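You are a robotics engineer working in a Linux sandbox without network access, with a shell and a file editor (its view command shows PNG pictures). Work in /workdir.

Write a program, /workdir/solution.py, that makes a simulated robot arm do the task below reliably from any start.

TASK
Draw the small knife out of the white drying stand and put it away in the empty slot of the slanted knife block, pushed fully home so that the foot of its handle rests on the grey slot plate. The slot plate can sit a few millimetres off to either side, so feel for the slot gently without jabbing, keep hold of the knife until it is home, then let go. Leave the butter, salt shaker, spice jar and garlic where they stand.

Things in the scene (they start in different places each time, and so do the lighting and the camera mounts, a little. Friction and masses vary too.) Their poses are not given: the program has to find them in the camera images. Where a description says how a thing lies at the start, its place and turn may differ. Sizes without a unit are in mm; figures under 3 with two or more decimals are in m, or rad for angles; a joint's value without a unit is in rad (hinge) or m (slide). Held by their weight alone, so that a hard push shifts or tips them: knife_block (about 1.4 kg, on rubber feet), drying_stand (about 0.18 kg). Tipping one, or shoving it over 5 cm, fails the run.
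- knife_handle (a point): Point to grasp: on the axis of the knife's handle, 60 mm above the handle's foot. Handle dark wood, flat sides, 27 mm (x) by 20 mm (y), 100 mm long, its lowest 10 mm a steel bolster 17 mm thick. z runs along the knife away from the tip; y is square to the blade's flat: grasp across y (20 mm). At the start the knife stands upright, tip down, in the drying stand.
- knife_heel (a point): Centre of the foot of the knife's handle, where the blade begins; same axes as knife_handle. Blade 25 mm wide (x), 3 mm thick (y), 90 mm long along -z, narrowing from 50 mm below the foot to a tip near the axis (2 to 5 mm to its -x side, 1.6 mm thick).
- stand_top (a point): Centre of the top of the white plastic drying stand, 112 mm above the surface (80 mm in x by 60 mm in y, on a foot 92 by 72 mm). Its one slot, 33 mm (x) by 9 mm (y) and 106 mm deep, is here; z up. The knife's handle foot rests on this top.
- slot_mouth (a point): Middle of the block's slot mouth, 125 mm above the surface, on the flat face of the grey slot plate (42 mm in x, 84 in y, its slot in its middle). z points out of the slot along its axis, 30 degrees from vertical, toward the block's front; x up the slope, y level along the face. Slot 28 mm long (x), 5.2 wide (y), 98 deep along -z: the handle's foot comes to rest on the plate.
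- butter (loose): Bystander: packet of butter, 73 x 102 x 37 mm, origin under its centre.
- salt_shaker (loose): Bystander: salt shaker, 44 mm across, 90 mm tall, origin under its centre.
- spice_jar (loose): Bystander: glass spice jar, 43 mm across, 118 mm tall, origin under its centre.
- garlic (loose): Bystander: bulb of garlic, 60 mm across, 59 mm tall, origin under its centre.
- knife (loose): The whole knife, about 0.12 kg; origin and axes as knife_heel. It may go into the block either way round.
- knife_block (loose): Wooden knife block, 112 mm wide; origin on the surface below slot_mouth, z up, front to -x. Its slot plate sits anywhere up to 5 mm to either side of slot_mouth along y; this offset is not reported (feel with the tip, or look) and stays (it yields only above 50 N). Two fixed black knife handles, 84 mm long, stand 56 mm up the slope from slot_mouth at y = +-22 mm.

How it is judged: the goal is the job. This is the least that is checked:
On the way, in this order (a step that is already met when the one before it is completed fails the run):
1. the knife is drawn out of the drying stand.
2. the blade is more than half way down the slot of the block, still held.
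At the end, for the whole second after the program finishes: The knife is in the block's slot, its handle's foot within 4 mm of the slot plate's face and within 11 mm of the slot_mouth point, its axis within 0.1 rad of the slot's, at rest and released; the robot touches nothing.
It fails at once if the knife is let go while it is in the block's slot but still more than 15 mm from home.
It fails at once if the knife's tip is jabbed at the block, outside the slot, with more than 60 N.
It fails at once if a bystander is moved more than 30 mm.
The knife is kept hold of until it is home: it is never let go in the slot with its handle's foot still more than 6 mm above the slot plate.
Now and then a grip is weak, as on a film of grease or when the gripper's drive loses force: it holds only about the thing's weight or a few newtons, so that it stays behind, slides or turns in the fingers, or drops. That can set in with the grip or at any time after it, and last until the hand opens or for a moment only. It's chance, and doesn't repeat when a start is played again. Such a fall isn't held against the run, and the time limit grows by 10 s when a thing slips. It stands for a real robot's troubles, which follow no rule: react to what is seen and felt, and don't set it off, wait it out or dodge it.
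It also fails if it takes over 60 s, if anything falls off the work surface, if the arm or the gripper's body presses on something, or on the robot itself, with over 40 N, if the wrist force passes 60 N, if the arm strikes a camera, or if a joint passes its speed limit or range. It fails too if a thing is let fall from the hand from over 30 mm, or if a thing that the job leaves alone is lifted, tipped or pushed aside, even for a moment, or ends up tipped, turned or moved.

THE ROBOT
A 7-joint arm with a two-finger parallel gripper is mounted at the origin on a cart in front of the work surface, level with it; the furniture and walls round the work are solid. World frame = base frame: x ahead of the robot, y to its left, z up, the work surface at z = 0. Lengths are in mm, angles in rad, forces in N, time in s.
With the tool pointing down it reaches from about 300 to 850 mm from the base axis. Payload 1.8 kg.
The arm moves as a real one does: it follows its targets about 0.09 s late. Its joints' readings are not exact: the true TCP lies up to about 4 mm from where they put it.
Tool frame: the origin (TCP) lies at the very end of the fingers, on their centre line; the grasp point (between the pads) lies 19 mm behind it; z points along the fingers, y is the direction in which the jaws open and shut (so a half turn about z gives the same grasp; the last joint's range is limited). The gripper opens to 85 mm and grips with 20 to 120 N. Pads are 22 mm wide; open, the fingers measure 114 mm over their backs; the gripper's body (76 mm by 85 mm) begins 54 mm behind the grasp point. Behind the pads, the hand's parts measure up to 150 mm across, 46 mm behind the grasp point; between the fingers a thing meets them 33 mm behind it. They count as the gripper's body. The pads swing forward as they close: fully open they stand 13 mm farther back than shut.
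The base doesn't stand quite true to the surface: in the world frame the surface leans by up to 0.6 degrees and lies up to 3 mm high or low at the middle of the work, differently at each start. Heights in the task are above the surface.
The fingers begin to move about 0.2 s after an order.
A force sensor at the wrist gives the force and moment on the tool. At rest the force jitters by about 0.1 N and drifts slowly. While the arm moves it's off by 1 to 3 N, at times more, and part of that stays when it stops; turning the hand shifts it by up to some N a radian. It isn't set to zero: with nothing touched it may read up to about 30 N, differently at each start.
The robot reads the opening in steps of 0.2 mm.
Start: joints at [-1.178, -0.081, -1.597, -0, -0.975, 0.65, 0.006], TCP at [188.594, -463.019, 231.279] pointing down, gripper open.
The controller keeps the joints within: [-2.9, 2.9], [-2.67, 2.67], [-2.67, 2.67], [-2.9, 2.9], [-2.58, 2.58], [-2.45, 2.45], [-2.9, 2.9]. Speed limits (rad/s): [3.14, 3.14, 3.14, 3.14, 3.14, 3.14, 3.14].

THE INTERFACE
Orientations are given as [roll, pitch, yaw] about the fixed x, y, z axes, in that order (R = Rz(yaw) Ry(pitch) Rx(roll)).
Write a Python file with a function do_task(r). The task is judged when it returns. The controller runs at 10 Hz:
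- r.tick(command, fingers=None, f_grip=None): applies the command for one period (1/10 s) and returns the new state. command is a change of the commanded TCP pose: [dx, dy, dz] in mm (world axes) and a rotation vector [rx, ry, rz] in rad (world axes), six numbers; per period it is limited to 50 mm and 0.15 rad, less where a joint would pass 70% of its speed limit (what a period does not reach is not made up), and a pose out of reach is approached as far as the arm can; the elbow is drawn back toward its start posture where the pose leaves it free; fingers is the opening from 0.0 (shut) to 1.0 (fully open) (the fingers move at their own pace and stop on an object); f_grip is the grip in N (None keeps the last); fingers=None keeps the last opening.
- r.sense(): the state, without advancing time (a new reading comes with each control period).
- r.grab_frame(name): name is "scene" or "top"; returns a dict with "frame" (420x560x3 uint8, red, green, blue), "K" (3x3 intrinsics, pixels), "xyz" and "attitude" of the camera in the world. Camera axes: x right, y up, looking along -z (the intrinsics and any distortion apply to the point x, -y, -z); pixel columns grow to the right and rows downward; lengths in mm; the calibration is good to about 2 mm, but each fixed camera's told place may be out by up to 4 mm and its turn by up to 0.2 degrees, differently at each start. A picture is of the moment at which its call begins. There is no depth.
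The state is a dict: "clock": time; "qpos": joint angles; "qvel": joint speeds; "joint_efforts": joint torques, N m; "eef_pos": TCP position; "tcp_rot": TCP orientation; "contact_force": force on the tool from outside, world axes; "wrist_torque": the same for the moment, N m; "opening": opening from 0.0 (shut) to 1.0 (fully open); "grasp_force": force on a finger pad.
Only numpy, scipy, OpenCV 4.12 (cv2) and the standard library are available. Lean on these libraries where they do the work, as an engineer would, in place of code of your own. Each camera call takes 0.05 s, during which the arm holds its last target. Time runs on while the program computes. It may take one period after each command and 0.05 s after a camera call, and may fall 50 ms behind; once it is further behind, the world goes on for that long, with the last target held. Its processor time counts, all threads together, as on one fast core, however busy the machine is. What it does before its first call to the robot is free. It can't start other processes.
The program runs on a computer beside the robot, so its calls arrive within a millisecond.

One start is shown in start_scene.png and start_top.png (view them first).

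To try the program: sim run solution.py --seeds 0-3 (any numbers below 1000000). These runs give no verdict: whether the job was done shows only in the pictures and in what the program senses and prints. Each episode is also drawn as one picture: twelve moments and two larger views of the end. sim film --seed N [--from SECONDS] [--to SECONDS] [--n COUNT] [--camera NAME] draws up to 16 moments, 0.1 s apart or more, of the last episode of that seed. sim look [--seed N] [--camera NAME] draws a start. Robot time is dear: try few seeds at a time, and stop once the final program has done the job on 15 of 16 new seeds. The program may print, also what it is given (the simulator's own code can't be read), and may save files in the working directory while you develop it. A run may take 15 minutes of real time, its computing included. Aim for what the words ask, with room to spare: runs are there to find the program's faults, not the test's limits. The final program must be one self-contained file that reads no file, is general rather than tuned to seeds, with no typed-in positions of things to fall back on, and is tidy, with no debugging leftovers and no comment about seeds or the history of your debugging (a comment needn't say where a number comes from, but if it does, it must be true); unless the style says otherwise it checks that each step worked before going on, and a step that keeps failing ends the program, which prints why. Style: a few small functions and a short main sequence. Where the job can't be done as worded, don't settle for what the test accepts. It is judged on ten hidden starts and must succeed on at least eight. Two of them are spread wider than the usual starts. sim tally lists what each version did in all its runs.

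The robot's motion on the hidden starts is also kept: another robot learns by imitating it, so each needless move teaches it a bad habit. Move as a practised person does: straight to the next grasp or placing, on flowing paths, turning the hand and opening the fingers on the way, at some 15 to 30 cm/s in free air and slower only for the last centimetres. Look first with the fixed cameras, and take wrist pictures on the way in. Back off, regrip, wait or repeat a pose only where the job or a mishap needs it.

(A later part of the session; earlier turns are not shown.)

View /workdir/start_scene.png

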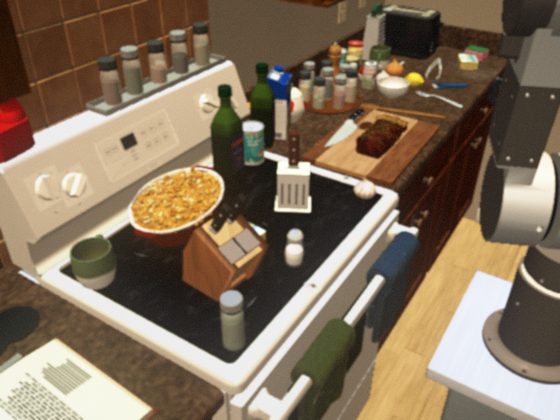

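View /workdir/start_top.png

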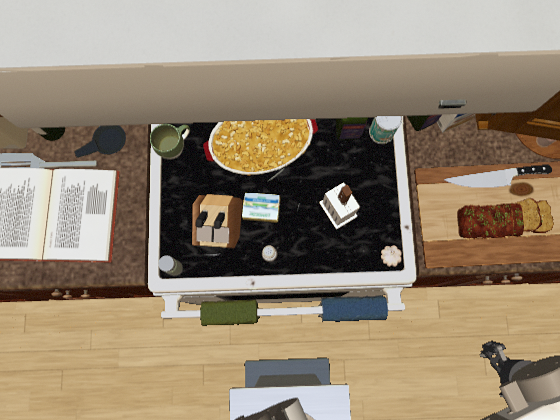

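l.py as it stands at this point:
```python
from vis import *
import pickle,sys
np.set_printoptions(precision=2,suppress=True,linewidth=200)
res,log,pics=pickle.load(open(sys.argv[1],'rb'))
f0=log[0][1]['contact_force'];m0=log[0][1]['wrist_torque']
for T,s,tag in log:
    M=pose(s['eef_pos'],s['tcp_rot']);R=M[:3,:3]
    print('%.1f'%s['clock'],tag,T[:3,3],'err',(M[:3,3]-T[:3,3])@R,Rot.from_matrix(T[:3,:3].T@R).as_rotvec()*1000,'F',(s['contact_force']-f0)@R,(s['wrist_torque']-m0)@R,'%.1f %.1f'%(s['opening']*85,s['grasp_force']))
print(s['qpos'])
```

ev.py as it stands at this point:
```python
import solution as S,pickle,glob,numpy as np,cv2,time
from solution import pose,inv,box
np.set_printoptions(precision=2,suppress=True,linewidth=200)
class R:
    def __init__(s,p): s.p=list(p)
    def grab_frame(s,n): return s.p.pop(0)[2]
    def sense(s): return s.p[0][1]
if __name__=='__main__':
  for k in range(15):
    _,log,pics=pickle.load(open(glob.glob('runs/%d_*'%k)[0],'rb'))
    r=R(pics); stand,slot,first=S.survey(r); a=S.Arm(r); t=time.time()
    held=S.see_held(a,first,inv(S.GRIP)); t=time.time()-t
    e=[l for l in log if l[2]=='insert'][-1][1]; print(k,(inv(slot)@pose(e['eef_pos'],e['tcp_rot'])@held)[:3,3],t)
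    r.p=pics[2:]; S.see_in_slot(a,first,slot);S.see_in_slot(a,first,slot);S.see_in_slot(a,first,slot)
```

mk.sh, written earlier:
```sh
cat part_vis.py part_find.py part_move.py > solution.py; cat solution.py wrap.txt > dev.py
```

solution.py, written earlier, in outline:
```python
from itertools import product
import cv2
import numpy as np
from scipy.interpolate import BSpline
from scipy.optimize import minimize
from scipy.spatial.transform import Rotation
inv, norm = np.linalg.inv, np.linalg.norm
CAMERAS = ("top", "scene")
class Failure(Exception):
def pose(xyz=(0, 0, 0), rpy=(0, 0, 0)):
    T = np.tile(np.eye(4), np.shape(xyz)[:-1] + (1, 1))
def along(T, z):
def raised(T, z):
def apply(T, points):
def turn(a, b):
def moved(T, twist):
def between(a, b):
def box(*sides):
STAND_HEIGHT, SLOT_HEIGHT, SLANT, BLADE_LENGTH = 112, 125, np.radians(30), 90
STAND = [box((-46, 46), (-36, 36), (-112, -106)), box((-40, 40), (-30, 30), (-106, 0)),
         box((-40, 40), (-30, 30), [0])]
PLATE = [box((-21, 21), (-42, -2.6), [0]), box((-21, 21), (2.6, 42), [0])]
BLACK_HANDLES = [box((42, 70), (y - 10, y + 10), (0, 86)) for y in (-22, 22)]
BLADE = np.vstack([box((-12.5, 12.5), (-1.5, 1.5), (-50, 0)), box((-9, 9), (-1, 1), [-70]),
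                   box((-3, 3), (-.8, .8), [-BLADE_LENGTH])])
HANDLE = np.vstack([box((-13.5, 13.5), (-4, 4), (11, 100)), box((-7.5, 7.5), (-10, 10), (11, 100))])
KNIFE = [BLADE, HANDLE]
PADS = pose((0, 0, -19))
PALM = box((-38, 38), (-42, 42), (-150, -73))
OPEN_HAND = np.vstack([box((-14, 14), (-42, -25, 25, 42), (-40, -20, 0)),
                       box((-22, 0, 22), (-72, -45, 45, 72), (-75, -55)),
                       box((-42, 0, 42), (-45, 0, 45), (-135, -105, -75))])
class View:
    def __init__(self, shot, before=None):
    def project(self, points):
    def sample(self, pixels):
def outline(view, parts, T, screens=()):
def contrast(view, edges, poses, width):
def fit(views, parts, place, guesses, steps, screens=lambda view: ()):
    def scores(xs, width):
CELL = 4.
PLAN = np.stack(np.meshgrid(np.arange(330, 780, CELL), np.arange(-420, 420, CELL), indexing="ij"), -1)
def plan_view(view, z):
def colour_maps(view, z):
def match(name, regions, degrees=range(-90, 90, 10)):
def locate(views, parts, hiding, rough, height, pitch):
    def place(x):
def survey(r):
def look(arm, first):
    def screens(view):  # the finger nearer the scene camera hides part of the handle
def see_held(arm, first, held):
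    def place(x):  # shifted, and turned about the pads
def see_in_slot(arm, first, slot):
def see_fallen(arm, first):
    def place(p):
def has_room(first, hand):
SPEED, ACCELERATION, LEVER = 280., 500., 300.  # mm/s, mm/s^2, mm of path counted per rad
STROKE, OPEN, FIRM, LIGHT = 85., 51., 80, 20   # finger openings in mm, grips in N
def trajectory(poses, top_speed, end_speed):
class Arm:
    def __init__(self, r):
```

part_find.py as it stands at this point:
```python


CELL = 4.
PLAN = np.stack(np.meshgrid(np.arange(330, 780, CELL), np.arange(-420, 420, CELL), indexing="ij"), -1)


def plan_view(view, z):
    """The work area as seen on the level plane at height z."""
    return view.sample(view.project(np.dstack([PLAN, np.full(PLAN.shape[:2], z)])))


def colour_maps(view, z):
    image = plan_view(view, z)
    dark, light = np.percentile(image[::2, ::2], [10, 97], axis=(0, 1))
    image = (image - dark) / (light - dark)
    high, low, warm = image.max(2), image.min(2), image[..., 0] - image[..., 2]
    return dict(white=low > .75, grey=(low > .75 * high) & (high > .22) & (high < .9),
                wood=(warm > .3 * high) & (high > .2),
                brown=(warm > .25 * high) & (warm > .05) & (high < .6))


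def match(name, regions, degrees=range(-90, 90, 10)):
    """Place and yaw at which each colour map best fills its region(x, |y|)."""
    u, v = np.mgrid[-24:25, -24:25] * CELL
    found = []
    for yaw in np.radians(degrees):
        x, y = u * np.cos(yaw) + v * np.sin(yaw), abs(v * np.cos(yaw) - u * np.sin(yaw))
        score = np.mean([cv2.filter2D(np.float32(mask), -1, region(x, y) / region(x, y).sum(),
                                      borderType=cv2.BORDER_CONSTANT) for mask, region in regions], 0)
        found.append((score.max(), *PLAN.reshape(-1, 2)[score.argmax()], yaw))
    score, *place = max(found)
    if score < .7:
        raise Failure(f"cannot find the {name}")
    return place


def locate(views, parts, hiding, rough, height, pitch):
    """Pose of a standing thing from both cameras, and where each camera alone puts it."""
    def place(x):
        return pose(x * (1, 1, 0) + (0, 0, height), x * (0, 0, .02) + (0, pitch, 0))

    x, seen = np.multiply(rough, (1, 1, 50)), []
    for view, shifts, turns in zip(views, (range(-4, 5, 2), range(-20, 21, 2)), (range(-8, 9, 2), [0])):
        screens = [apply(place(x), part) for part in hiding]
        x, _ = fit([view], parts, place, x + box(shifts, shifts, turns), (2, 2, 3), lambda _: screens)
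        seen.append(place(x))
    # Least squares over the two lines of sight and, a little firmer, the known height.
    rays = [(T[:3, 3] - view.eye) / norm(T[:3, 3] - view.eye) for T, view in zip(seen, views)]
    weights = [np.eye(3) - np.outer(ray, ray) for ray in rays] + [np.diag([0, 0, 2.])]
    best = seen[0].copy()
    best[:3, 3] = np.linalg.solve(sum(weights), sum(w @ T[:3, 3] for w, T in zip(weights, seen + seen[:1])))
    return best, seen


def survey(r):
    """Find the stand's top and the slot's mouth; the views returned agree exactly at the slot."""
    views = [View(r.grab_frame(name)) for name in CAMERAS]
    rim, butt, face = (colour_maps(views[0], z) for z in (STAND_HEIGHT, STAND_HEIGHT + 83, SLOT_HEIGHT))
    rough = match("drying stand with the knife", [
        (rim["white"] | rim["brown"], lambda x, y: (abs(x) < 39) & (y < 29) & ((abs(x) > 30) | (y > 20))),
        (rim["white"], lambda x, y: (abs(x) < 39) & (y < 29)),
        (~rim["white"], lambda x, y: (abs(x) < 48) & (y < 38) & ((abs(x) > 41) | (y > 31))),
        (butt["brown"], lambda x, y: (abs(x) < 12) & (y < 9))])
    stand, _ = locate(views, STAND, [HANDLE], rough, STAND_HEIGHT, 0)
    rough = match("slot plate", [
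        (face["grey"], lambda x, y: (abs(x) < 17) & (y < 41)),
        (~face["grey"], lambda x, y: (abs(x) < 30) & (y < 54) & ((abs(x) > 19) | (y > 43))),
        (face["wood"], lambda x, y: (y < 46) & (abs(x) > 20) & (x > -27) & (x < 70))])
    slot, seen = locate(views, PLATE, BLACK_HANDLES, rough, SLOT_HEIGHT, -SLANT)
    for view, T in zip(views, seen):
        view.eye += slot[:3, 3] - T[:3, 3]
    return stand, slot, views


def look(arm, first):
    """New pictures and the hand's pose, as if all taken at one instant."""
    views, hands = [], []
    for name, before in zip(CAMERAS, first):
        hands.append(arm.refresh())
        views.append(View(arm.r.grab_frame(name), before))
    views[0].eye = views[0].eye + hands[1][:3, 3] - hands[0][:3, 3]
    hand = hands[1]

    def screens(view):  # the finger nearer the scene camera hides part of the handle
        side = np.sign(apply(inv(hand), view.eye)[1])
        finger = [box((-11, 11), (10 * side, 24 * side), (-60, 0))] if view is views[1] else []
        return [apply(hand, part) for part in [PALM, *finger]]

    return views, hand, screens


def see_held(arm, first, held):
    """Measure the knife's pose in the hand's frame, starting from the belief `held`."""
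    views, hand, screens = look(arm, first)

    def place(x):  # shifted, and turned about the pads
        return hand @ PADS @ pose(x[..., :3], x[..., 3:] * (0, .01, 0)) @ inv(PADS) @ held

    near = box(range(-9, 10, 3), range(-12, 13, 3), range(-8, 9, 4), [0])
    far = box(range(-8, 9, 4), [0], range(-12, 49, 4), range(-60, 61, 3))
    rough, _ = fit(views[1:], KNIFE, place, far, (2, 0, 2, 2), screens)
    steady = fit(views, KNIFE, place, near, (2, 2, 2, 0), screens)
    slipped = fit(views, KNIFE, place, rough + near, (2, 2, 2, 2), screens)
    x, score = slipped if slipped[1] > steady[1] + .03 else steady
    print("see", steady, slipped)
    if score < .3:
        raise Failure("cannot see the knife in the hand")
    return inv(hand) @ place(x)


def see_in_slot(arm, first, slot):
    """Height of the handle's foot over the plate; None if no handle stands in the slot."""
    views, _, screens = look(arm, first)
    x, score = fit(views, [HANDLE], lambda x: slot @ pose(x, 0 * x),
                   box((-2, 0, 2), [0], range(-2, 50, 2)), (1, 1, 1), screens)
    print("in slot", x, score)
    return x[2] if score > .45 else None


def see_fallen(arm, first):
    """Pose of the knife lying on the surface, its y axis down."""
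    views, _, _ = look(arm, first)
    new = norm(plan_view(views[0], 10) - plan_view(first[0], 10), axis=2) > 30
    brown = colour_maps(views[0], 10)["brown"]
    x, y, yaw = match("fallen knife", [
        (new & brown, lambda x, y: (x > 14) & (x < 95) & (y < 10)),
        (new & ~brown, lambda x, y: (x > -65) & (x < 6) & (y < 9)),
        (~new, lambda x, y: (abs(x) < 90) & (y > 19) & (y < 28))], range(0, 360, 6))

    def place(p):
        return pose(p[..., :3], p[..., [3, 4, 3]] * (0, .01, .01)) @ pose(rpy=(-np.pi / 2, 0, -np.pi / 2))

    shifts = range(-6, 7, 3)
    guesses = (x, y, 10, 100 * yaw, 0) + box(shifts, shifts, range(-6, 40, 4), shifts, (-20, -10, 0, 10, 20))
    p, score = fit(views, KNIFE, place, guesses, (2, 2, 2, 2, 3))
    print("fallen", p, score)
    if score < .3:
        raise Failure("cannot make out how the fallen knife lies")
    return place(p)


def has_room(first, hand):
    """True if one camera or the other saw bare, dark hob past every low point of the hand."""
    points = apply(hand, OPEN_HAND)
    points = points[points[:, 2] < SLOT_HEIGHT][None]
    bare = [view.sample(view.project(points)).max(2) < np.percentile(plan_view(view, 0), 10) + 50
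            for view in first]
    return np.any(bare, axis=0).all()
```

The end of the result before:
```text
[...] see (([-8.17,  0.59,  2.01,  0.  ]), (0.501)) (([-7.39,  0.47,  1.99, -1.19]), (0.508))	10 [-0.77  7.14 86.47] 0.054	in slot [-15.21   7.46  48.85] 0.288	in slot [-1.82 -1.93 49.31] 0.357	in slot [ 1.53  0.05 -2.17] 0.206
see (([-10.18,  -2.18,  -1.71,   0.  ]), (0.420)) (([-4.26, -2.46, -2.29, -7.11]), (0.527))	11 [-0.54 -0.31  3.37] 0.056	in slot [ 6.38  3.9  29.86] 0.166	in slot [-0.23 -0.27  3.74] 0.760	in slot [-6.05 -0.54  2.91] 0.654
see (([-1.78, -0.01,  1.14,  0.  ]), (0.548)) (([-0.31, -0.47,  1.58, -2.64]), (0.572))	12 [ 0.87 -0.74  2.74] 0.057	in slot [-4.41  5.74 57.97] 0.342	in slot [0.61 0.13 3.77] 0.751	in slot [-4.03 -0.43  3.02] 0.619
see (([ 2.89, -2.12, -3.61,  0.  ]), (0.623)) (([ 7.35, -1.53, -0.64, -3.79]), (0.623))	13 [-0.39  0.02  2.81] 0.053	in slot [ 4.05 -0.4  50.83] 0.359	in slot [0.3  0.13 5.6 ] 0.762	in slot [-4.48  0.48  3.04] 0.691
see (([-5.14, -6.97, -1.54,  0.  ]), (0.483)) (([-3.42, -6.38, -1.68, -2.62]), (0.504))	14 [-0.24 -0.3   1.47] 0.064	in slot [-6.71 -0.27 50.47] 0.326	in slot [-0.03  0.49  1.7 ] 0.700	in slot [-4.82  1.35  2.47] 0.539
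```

```bash
cd /workdir; sed -i 's/steady\[1\] + .03/steady[1] + .01/; s/score > .45/score > .48/' part_find.py; cat > inj.txt <<'E'

_survey=survey; _see=see_held; _st={'n':0,'t':None}
def survey(r):
    stand,slot,first=_survey(r); _st['slot']=slot; _st['stand']=stand
    if MODE=='turn': stand=along(along(stand,75)@pose(rpy=(0,ARG,0)),-75)
    if MODE=='slid': stand=along(stand,ARG)
    return stand,slot,first
def see_held(a,f,h):
    h=_see(a,f,h)
    return h@pose((0,ARG,0)) if MODE=='miss' else h
def _hook(s,names,k):
    st=s.r.sense(); k=dict(k); go=False
    if MODE=='stay': go='carry' in names
    if MODE=='drop' and 'carry' in names: _st['n']+=1; go=_st['n']>=ARG
    if MODE=='inslot': go='push' in names and apply(inv(_st['slot']),st['eef_pos'])[2]<56+ARG
    if go and _st['t'] is None: _st['t']=0
    if _st['t'] is not None and _st['t']<3:
        k['fingers']=[.262,.262,0][_st['t']] if k.get('fingers') in (None,0) else k['fingers']; _st['t']+=1
    return k
E
cat > inj.sh <<'E'
sh mk.sh; (cat dev.py; echo "MODE='$1';ARG=$2"; cat inj.txt) > inj_$1.py; sim run inj_$1.py --seeds $3 | grep -v drawn | sed 's/array//g;s/np.float64//g;s/(forces.*limit)//' | sed -E 's/([0-9]\.[0-9]{3})[0-9]+/\1/g'
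E
sh inj.sh turn 0.45 20; sh inj.sh slid 28 21; sh inj.sh stay 0 22; sh inj.sh inslot 60 23; sh inj.sh miss 4 24
```

```text
seed 20: stopped at 5.92 s: the arm or the gripper's body pressed on something with over 40 N (arm wrist1 on hood_c0) (5.92 s, 0.23 s of it while the program computed)
  peaks : {'wrist_N': 2.84, 'joint_speed': 0.16}
  printed:
    runs/16_338_1430.pkl
1 run
seed 21: ran (14.83 s, 0.33 s of it while the program computed)
  peaks : {'wrist_N': 10.45, 'joint_speed': 0.29}
  printed:
    see (([-0.2 , -2.07, 11.07,  0.  ]), (0.556)) (([ 1.68, -1.18, 28.28, -2.12]), (0.649))
    push [-0.14  0.01  3.26] 1.680
    in slot [-0.37  1.08  1.74] 0.796
    in slot [-6.14  0.7   0.79] 0.735
    the knife is home
    runs/17_353_1443.pkl
1 run
seed 22: ran (16.94 s, 0.34 s of it while the program computed)
  peaks : {'wrist_N': 16.75, 'joint_speed': 0.41}
  printed:
    the knife slipped in the stand: gripping it again
    see (([-1.5 , -1.16, -4.11,  0.  ]), (0.660)) (([ 0.25, -0.49, -3.11, -1.91]), (0.626))
    push [-0.31 -0.02  1.87] 1.241
    in slot [-0.08  0.74  2.95] 0.678
    in slot [-4.1  -0.41  2.65] 0.631
    the knife is home
    runs/18_349_1440.pkl
1 run
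seed 23: stopped at 11.32 s: the force at the wrist passed 60 N (11.32 s, 0.33 s of it while the program computed)
  peaks : {'wrist_N': 61.5, 'joint_speed': 0.31}
  printed:
    see (([-4.84,  0.37,  0.3 ,  0.  ]), (0.603)) (([-4.79,  0.37,  0.57, -0.13]), (0.603))
    runs/19_319_1437.pkl
1 run
seed 24: ran (23.4 s, 0.6 s of it while the program computed)
  peaks : {'wrist_N': 14.39, 'joint_speed': 0.32}
  printed:
    see (([-2.08, -4.39,  1.15,  0.  ]), (0.614)) (([-2.29, -4.2 ,  1.32,  0.4 ]), (0.614))
    push [-0.   -0.01 91.18] 90.731
    the knife did not go home: backing off to look again
    see (([ 0.  ,  3.16, -1.4 ,  0.  ]), (0.567)) (([-0.06,  3.16, -0.92,  0.22]), (0.565))
    push [ 0.04 -2.39 94.83] 91.689
    the knife did not go home: backing off to look again
    see (([-0.62,  2.86, -1.19,  0.  ]), (0.559)) (([-0.17,  3.97, -0.42, -0.31]), (0.567))
    push [ 0.03 -4.78 92.96] 92.303
    the knife did not go home: backing off to look again
    see (([0.56, 5.53, 1.66, 0.  ]), (0.584)) (([ 0.97,  5.51,  1.58, -0.56]), (0.590))
    push [-0.97  4.86  2.67] 2.259
    in slot [0.71 1.21 2.58] 0.854
    in slot [-6.56 -0.01  0.95] 0.712
    the knife is home
    runs/20_331_1413.pkl
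1 run
```

```bash
cd /workdir; python3 l.py runs/16_* | tail -14; python3 l.py runs/19_* | tail -14;  python3 l.py runs/20_* | grep push | head -120| cut -c1-8,20-200 | sed -n 14,75p; sim film --seed 20 --from 4 --to 5.9 --n 4 --camera top; sim film --seed 20 --from 4 --to 5.9 --n 4
```

```text
4.6 fetch_from_stand/fingers [ 555.53 -126.02  170.4 ] err [-0.19  1.71  0.07] [-1.03  1.69  1.22] F [-1.51  1.13 -0.13] [-0.12  0.32 -0.13] 37.8 0.0
4.7 fetch_from_stand/fingers [ 555.53 -126.02  170.4 ] err [-0.17  1.78 -0.24] [-1.26  2.19  1.32] F [-1.77  0.7  -0.66] [-0.08  0.28 -0.13] 22.9 0.1
4.8 fetch_from_stand/fingers [ 555.53 -126.02  170.4 ] err [-0.25  1.71 -0.26] [-1.05  1.97  1.37] F [-1.75  0.66 -2.02] [ 0.02  0.23 -0.16] 19.0 77.9
4.9 fetch_from_stand/carry/glide [ 555.53 -126.02  173.54] err [1.13 1.69 2.57] [-1.1   1.83  1.39] F [-2.32  0.59 -2.81] [-0.02  0.14 -0.15] 19.0 77.9
5.0 fetch_from_stand/carry/glide [ 555.53 -126.01  180.33] err [4.   1.66 8.67] [-1.    1.87  0.88] F [-0.82  1.53 -0.14] [-0.18  0.42 -0.14] 19.0 77.9
5.1 fetch_from_stand/carry/glide [ 555.53 -126.01  192.56] err [ 5.56 -0.26 17.07] [ 6.24 -6.29 -1.79] F [-0.37  0.67  2.13] [-0.1   0.43 -0.13] 19.0 77.8
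5.2 fetch_from_stand/carry/glide [ 555.53 -126.01  209.75] err [ 7.11 -0.29 18.44] [ 6.98 -3.91 -1.38] F [-0.99  0.27  0.48] [-0.13  0.43 -0.14] 19.0 77.8
5.3 fetch_from_stand/carry/glide [ 555.53 -126.    231.87] err [ 8.11  1.1  17.94] [3.53 1.29 0.86] F [-1.48  1.97  0.3 ] [-0.14  0.42 -0.12] 19.0 77.8
5.4 fetch_from_stand/carry/glide [ 555.53 -125.99  256.75] err [ 7.87  2.08 18.34] [1.96 2.49 3.03] F [-1.24  0.21  0.54] [-0.13  0.39 -0.13] 19.0 77.8
5.5 fetch_from_stand/carry/glide [ 555.53 -125.99  277.32] err [ 6.04  2.7  14.46] [0.87 4.53 4.6 ] F [-2.51  0.64 -0.54] [-0.11  0.37 -0.11] 19.0 77.8
5.6 fetch_from_stand/carry/glide [ 555.53 -125.99  292.98] err [ 3.83  3.28 10.14] [-0.08  5.92  5.93] F [-1.61  1.03 -0.67] [-0.14  0.36 -0.13] 19.0 77.9
5.7 fetch_from_stand/carry/glide [ 555.31 -125.72  303.77] err [2.37 3.18 6.96] [-0.15  3.56  4.37] F [-2.08  0.95 -0.19] [-0.14  0.38 -0.12] 19.0 77.8
5.8 fetch_from_stand/carry/glide [ 552.47 -122.25  311.73] err [ 3.04  5.35 10.05] [  3.81 -20.64  -8.85] F [-1.11  2.86  1.71] [-0.27  0.38 -0.12] 19.0 77.8
[-0.03  0.45 -0.97 -0.28 -0.91  1.18 -0.69]
10.0 put_home/enter/push [ 493.88 -135.21  248.87] err [-0.28 -0.16  0.92] [ 0.28 -1.46  0.11] F [-0.94 -0.75  0.8 ] [ 0.03 -0.49 -0.13] 19.0 78.0
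10.1 put_home/enter/push [ 495.15 -135.57  246.58] err [-0.26 -0.15  0.49] [ 0.27 -1.44  0.12] F [-1.03 -0.81  0.47] [ 0.04 -0.5  -0.13] 19.0 78.0
10.2 put_home/enter/push [ 496.61 -135.98  243.95] err [-0.29 -0.14  0.21] [ 0.25 -1.49  0.14] F [-0.31 -0.73  0.43] [ 0.04 -0.49 -0.12] 19.0 78.0
10.3 put_home/enter/push [ 498.26 -136.45  240.99] err [-0.36 -0.22 -0.04] [ 0.45 -1.65  0.31] F [-0.67  0.02  0.89] [ 0.04 -0.5  -0.12] 19.0 78.0
10.4 put_home/enter/push [ 500.16 -136.98  237.56] err [-0.36 -0.32 -0.45] [ 0.64 -1.65  0.38] F [-1.13 -1.2   0.82] [ 0.03 -0.5  -0.13] 19.0 78.0
10.5 put_home/enter/push [ 502.21 -137.56  233.87] err [-0.35 -0.32 -0.68] [ 0.63 -1.63  0.41] F [-0.82 -0.2   0.12] [ 0.06 -0.49 -0.12] 19.0 78.0
10.6 put_home/enter/push [ 504.25 -138.14  230.2 ] err [-0.46 -0.3  -0.59] [ 0.6  -1.88  0.45] F [-0.87 -0.82  0.73] [ 0.04 -0.5  -0.12] 19.0 78.0
10.7 put_home/enter/push [ 506.67 -138.82  225.85] err [-0.39 -0.29 -1.26] [ 0.57 -1.75  0.46] F [-1.24 -0.51  0.44] [ 0.05 -0.5  -0.14] 19.0 78.0
10.8 put_home/enter/push [ 509.2  -139.53  221.31] err [-0.24 -0.29 -1.49] [ 0.57 -1.4   0.5 ] F [-1.1  -0.6   1.11] [ 0.04 -0.5  -0.13] 19.0 78.0
10.9 put_home/enter/push [ 512.14 -140.36  216.01] err [-0.39 -0.28 -2.13] [ 0.54 -1.77  0.51] F [-0.94 -0.78  0.66] [ 0.05 -0.5  -0.13] 19.0 78.0
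11.0 put_home/enter/push [ 515.15 -141.21  210.6 ] err [ 1.12 -0.28 -2.65] [0.56 1.6  0.53] F [-0.1  -0.64 -1.03] [ 0.05 -0.3  -0.11] 22.3 0.0
11.1 put_home/enter/push [ 517.49 -141.87  206.38] err [ 0.22 -0.25 -1.26] [ 0.52 -0.46  0.6 ] F [-0.49  0.12 -0.36] [ 0.05 -0.33 -0.13] 22.3 0.0
11.2 put_home/enter/push [ 520.1  -142.6   201.68] err [ 2.03 -0.17 -5.13] [ 0.29 -0.47  0.52] F [ -4.91  -1.41 -44.41] [ 0.22 -1.37 -0.13] 17.7 82.8
[-0.25 -0.51 -2.09 -0.01 -0.87  0.16  0.03]
10.6 put/push [478.02 165.3  254.85] err [0.57 2.01 0.55] [-1.48 -0.37 -0.32] F [ -1.5    1.86 -11.85] [-0.57 -1.08 -0.08] 19.0 79.5
10.7 put/push [477.8  166.1  255.24] err [0.58 2.76 1.15] [-1.67 -0.57  1.81] F [ -1.32   2.04 -13.23] [-0.61 -1.05 -0.08] 19.0 79.7
10.8 put/push [477.51 165.3  255.74] err [0.46 1.77 1.78] [-1.67 -0.67  2.28] F [ -1.04   2.36 -12.89] [-0.77 -0.94 -0.06] 19.0 79.6
10.9 put/push [477.24 164.5  256.21] err [0.46 0.97 2.32] [-1.66 -0.67  2.27] F [ -0.77   2.34 -12.88] [-0.77 -0.94 -0.08] 19.0 79.6
11.0 put/push [476.97 163.7  256.68] err [0.46 0.16 2.86] [-1.67 -0.68  0.35] F [ -0.98   1.95 -12.93] [-0.78 -0.95 -0.06] 19.0 79.6
11.1 put/push [476.7  162.9  257.16] err [ 0.43 -0.59  3.33] [-1.44 -0.48 -1.64] F [ -0.94   1.9  -10.63] [-0.68 -0.97 -0.07] 19.0 79.6
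11.2 put/push [476.54 162.1  257.43] err [ 0.51 -1.14  3.38] [-0.74 -0.18 -2.24] F [-1.38  1.44 -7.45] [-0.48 -1.07 -0.07] 19.0 79.2
11.3 put/push [476.54 161.3  257.44] err [ 0.6  -1.65  3.14] [ 0.16 -0.1  -2.29] F [-1.5   1.05 -5.51] [-0.26 -1.12 -0.06] 19.0 78.9
12.5 put/push [474.56 162.56 262.09] err [ 2.9  -1.56 -5.88] [ 2.4   5.11 -0.89] F [0.23 0.12 1.67] [-0.1  -0.61 -0.06] 19.0 77.9
12.6 put/push [476.66 162.57 258.45] err [ 0.66  0.21 -3.27] [-1.68  0.71 -1.77] F [-0.65  0.67  1.11] [-0.15 -0.68 -0.07] 19.0 77.9
12.7 put/push [477.85 162.57 256.39] err [ 0.58  0.8  -0.98] [-2.56  0.92 -1.91] F [-0.35  0.81  1.76] [-0.15 -0.61 -0.07] 19.0 77.9
12.8 put/push [478.5  162.57 255.27] err [ 0.41  0.69 -0.13] [-1.94  0.37 -1.23] F [-0.59  1.21 -3.06] [-0.25 -0.7  -0.08] 19.0 78.4
12.9 put/push [478.49 163.37 255.27] err [0.69 1.41 0.18] [-1.78  0.39 -0.83] F [-1.24  1.5  -6.06] [-0.43 -0.9  -0.08] 19.0 78.8
13.0 put/push [478.49 164.17 255.27] err [0.77 2.11 0.4 ] [-1.95  0.2  -0.22] F [-1.38  1.76 -8.31] [-0.54 -0.96 -0.07] 19.0 79.1
13.1 put/push [478.44 164.97 255.36] err [0.82 2.82 0.74] [-2.17 -0.05  1.87] F [ -1.49   2.09 -11.08] [-0.62 -0.98 -0.08] 19.0 79.4
13.2 put/push [478.24 165.77 255.7 ] err [0.67 3.28 1.26] [-2.41 -0.34  2.9 ] F [ -0.53   3.29 -12.09] [-1.05 -0.75 -0.08] 19.0 79.6
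13.3 put/push [477.99 166.57 256.12] err [0.42 3.44 1.79] [-2.18 -0.51  3.52] F [ -0.06   4.42 -11.95] [-1.3  -0.56 -0.07] 19.0 79.7
13.4 put/push [477.75 167.37 256.54] err [0.16 3.18 2.25] [-1.39 -0.35  3.48] F [  0.54   3.91 -12.  ] [-1.31 -0.49 -0.08] 19.0 79.7
13.5 put/push [477.51 166.57 256.95] err [-0.01  1.69  2.7 ] [-0.88 -0.18  2.92] F [ -0.2    3.2  -11.35] [-1.16 -0.52 -0.07] 19.0 79.8
13.6 put/push [477.31 165.77 257.31] err [0.   0.77 3.11] [-0.59 -0.11  2.99] F [ -0.56   2.82 -11.34] [-0.97 -0.6  -0.08] 19.0 79.8
13.7 put/push [477.1  164.97 257.67] err [ 0.01 -0.05  3.52] [-0.54 -0.09  1.07] F [ -0.45   3.07 -11.24] [-0.93 -0.61 -0.08] 19.0 79.8
13.8 put/push [476.9  164.17 258.02] err [-0.   -0.84  3.9 ] [-0.44  0.   -1.12] F [ -0.24   3.04 -10.44] [-0.89 -0.64 -0.08] 19.0 79.6
13.9 put/push [476.74 163.37 258.31] err [ 0.13 -1.35  4.01] [-0.06  0.46 -2.17] F [-1.2   1.83 -7.86] [-0.52 -0.84 -0.07] 19.0 79.2
14.0 put/push [476.71 162.57 258.36] err [ 0.27 -1.82  3.84] [ 0.6   0.72 -2.6 ] F [-1.22  1.07 -5.5 ] [-0.27 -0.98 -0.07] 19.0 78.9
14.1 put/push [476.71 161.77 258.36] err [ 0.19 -2.13  3.43] [ 1.62  0.76 -2.34] F [-0.75 -0.1  -1.33] [ 0.06 -0.81 -0.06] 19.0 78.4
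14.2 put/push [477.19 161.77 257.54] err [ 0.4  -0.6   1.92] [ 0.39  1.   -1.57] F [-0.28  0.87  1.65] [-0.18 -0.64 -0.07] 19.0 78.0
14.3 put/push [477.84 161.77 256.41] err [ 0.41 -0.21  0.77] [ 0.15  0.77 -1.06] F [-0.27  0.29  1.41] [-0.09 -0.63 -0.05] 19.0 77.9
14.4 put/push [478.49 161.77 255.29] err [ 0.53  0.12 -0.48] [ 0.09  0.69 -0.2 ] F [-0.03 -0.2   0.73] [-0.05 -0.64 -0.05] 19.0 77.9
14.5 put/push [479.13 161.77 254.17] err [ 0.59  0.28 -1.44] [0.52 1.21 0.36] F [-0.69 -0.06 -2.47] [ 0.01 -0.77 -0.06] 19.0 78.3
14.6 put/push [479.13 160.97 254.17] err [ 0.69 -0.38 -1.06] [0.93 1.49 0.44] F [-0.92 -0.2  -6.4 ] [ 0.1  -0.9  -0.07] 19.0 79.1
14.7 put/push [479.13 160.17 254.17] err [ 0.78 -0.91 -0.79] [1.6  1.53 0.31] F [-1.27 -1.01 -9.04] [ 0.32 -1.   -0.06] 19.0 79.4
14.8 put/push [479.04 159.37 254.33] err [ 0.88 -1.46 -0.43] [2.28 1.42 0.1 ] F [ -1.58  -1.51 -10.74] [ 0.5  -1.09 -0.07] 19.0 79.7
14.9 put/push [478.87 158.57 254.64] err [ 0.97 -2.03  0.07] [ 2.89  1.23 -0.24] F [ -1.3   -2.06 -12.38] [ 0.66 -1.17 -0.06] 19.0 79.9
15.0 put/push [478.61 157.77 255.09] err [ 1.05 -2.61  0.69] [ 3.46  1.02 -0.66] F [ -1.64  -2.44 -13.28] [ 0.82 -1.2  -0.05] 19.0 80.0
16.2 put/push [473.21 164.04 263.2 ] err [ 2.7  -2.13 -6.88] [ 3.43  4.62 -2.32] F [0.09 0.22 1.26] [-0.07 -0.55 -0.08] 19.0 77.8
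16.3 put/push [475.37 164.15 259.47] err [ 1.79 -1.44 -5.01] [ 1.57  2.97 -2.14] F [-0.5   0.42  1.88] [-0.13 -0.65 -0.08] 19.0 77.9
16.4 put/push [476.78 164.22 257.03] err [ 0.16 -0.06 -2.11] [-1.39 -0.02 -1.66] F [-0.66  0.67  1.73] [-0.14 -0.66 -0.07] 19.0 77.9
16.5 put/push [477.43 164.24 255.91] err [ 0.53  0.29 -0.45] [-1.61  0.95 -1.63] F [0.2  0.99 1.62] [-0.13 -0.64 -0.08] 19.0 77.9
16.6 put/push [478.1  164.24 254.8 ] err [ 0.72  0.57 -0.53] [-1.79  1.24 -1.31] F [-0.68  0.72 -1.55] [-0.07 -0.81 -0.07] 19.0 78.0
16.7 put/push [478.1  165.04 254.8 ] err [ 0.93  1.3  -0.12] [-1.7   1.11 -1.  ] F [-1.24  1.2  -5.68] [-0.28 -0.93 -0.09] 19.0 78.7
16.8 put/push [478.1  165.84 254.8 ] err [1.   1.98 0.13] [-1.91  0.85 -0.46] F [-1.2   1.27 -8.22] [-0.38 -0.99 -0.07] 19.0 79.0
16.9 put/push [478.01 166.64 254.95] err [1.06 2.68 0.55] [-2.13  0.6   1.61] F [ -1.29   1.45 -10.41] [-0.48 -0.99 -0.06] 19.0 79.4
17.0 put/push [477.81 167.44 255.29] err [0.91 3.18 1.07] [-2.36  0.33  2.75] F [ -0.49   2.59 -11.66] [-0.87 -0.78 -0.06] 19.0 79.5
17.1 put/push [477.55 168.24 255.74] err [0.64 3.49 1.63] [-2.5   0.08  3.31] F [  0.33   3.96 -11.39] [-1.4  -0.49 -0.07] 19.0 79.6
17.2 put/push [477.3  169.04 256.17] err [0.35 3.1  2.1 ] [-1.33  0.2   3.45] F [  0.43   3.66 -10.93] [-1.19 -0.48 -0.07] 19.0 79.7
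17.3 put/push [477.08 169.84 256.55] err [-1.03  1.75  3.91] [ 1.11 -0.88  2.54] F [-0.2  -0.7   2.21] [-0.03 -0.6  -0.06] 19.0 78.2
17.4 put/push [477.73 170.13 255.43] err [-1.4   1.15  2.56] [ 0.71 -1.67  1.73] F [0.03 0.29 1.29] [-0.07 -0.58 -0.08] 19.0 78.2
17.5 put/push [478.36 170.22 254.33] err [-2.17  1.31  2.42] [-1.21 -3.24  0.29] F [-0.47  0.64  1.8 ] [-0.14 -0.66 -0.07] 19.0 78.2
17.6 put/push [479.09 170.25 253.07] err [-1.76  0.86  1.56] [-1.19 -2.83 -0.42] F [-0.55  0.36  1.6 ] [-0.12 -0.61 -0.06] 19.0 78.2
17.7 put/push [479.89 170.33 251.68] err [-1.8   0.66  0.94] [-1.58 -3.26 -1.28] F [-0.26  0.55  1.52] [-0.14 -0.66 -0.08] 19.0 78.2
17.8 put/push [480.82 170.37 250.08] err [-1.61  0.15  0.05] [-1.35 -3.29 -2.  ] F [-0.41  0.46  1.44] [-0.15 -0.66 -0.06] 19.0 78.2
17.9 put/push [481.85 170.43 248.29] err [-1.16 -0.17 -0.74] [-1.39 -2.43 -3.09] F [-0.18  2.32  1.01] [-0.58 -0.66 -0.07] 19.0 78.0
18.0 put/push [482.97 170.43 246.35] err [-0.71 -0.33 -1.55] [-1.58 -1.97 -3.34] F [-0.56  2.88  0.43] [-0.92 -0.74 -0.08] 19.0 78.1
18.1 put/push [484.15 170.44 244.3 ] err [ 0.47 -0.24 -2.2 ] [-1.26 -0.2  -2.15] F [-0.77  3.15  0.7 ] [-1.05 -0.78 -0.07] 19.0 78.1
18.2 put/push [485.57 170.44 241.85] err [ 1.99 -0.14 -3.23] [-0.74  2.19 -0.64] F [-1.11  3.14  0.61] [-1.19 -0.78 -0.08] 19.0 78.1
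18.3 put/push [487.14 170.44 239.13] err [ 2.67  0.02 -3.29] [-0.41  3.91  0.19] F [0.06 3.71 1.05] [-1.26 -0.61 -0.08] 19.0 78.2
18.4 put/push [488.95 170.33 236.  ] err [ 2.08  0.08 -2.81] [-0.54  3.56 -0.65] F [-0.6   3.16  1.05] [-1.   -0.63 -0.08] 19.0 78.4
18.5 put/push [490.95 170.34 232.53] err [ 1.82  0.22 -2.66] [-0.62  3.6  -1.22] F [-0.02  2.55  1.08] [-0.79 -0.65 -0.06] 19.0 78.3
18.6 put/push [493.16 170.34 228.7 ] err [ 1.33  0.27 -2.76] [-0.66  2.66 -1.23] F [-0.01  2.46  1.25] [-0.85 -0.61 -0.08] 19.0 78.3
18.7 put/push [495.62 170.35 224.44] err [ 0.67  0.3  -2.94] [-0.76  1.3  -1.11] F [0.23 2.91 1.13] [-0.88 -0.64 -0.09] 19.0 78.4
18.8 put/push [498.31 170.35 219.86] err [ 0.15  0.34 -3.11] [-0.9   0.21 -0.98] F [-0.38  2.76  0.65] [-0.87 -0.75 -0.1 ] 19.0 78.4
18.9 put/push [501.02 170.36 215.15] err [-0.27  0.38 -3.  ] [-1.04 -0.65 -0.97] F [-0.72  3.12  0.86] [-0.88 -0.78 -0.09] 19.0 78.4
picture: /workdir/pics/part_0_20.png
picture: /workdir/pics/part_1_20.png
```

View /workdir/pics/part_0_20.png

View /workdir/pics/part_1_20.png

```bash
cd /workdir; python3 - <<'E'
from ev import *
from solution import *
# hood edges in the top view: rays through the upper and lower front edges, over many camera mounts
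A={0:[],1:[]}
for k in range(20):
    v=View(pickle.load(open('data/%03d.pkl'%k,'rb'))['top'][0])
    for col in (170,200,330):
        g=v.image[:140,col-1:col+2].mean((1,2)); d=np.diff(g)
        i=d[30:90].argmin()+30; j=i+25+np.argmax(abs(d[i+25:])>12) 
        for n,row in enumerate((i,j)):
            ray=inv(v.matrix)@[col,row+.5,1]; A[n].append((v.eye[0],v.eye[2],ray[0]/-ray[2]))
for n in A:
    a=np.array(A[n]); w=np.ones(len(a))
    for _ in range(20):
        M=np.c_[np.ones(len(a)),a[:,2]]; b=a[:,0]+a[:,1]*a[:,2]; x=np.linalg.lstsq(M*w[:,None],b*w,rcond=None)[0]; w=1/np.sqrt(1+((M@x-b)/3)**2)
    print(n,'x,z',x,np.median(abs(M@x-b)),'slope',np.median(a[:,2]),a[:,:2].mean(0))
E
sim look --camera help 2>&1 | tail -3
```

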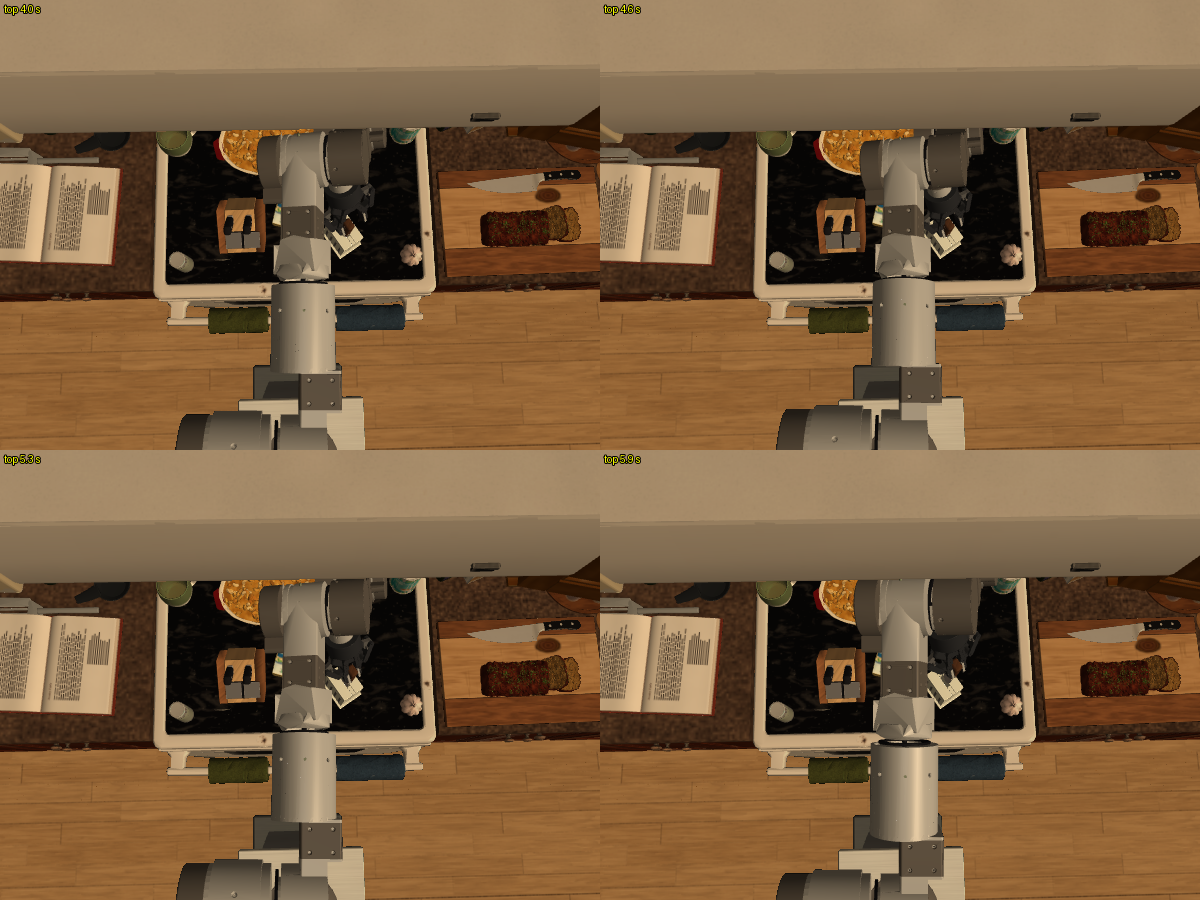

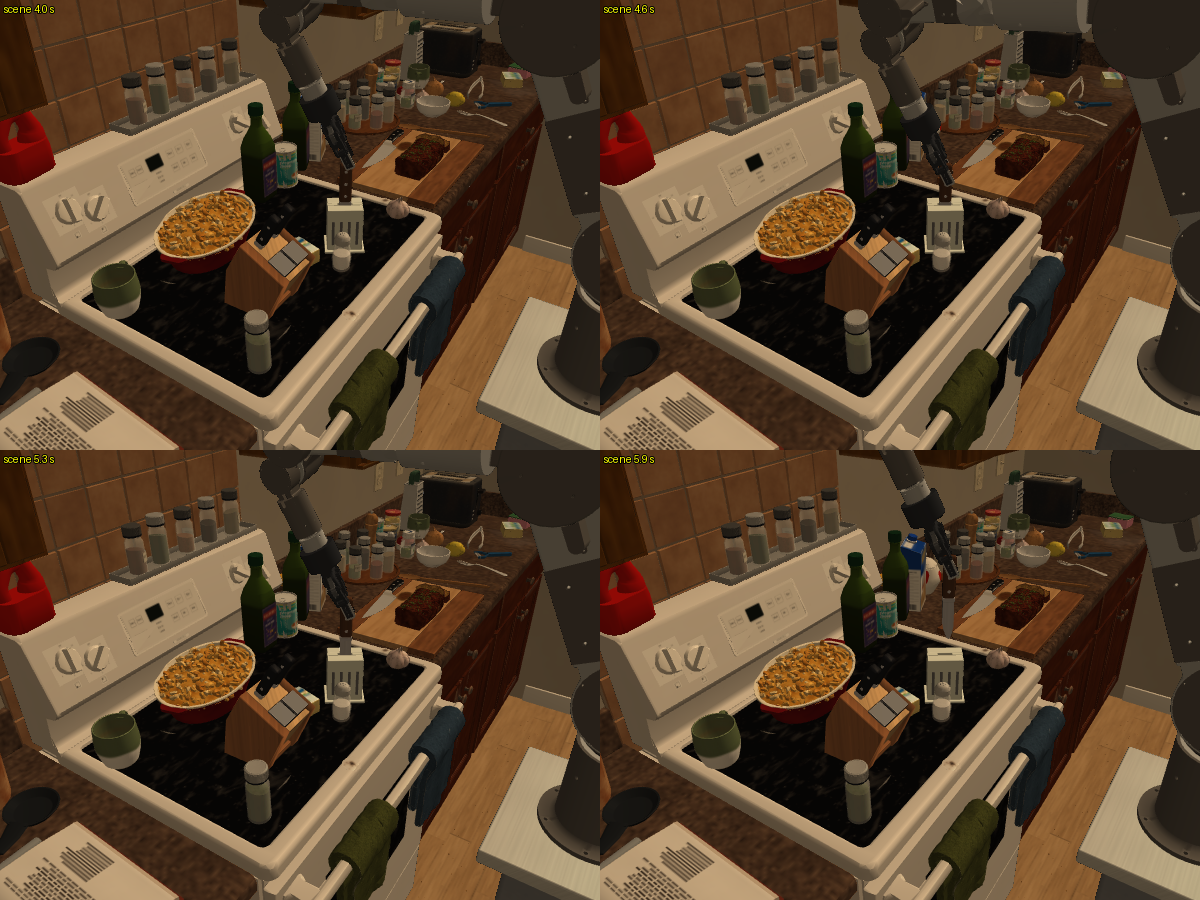

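```text
0 x,z [699.71 728.22] 3.7611290587765325 slope 0.5352926407851895 [ 326.16 1422.56]
1 x,z [654.49 604.43] 3.0689776614290736 slope 0.40198670911293666 [ 326.16 1422.56]
refused: cameras: scene, top
```

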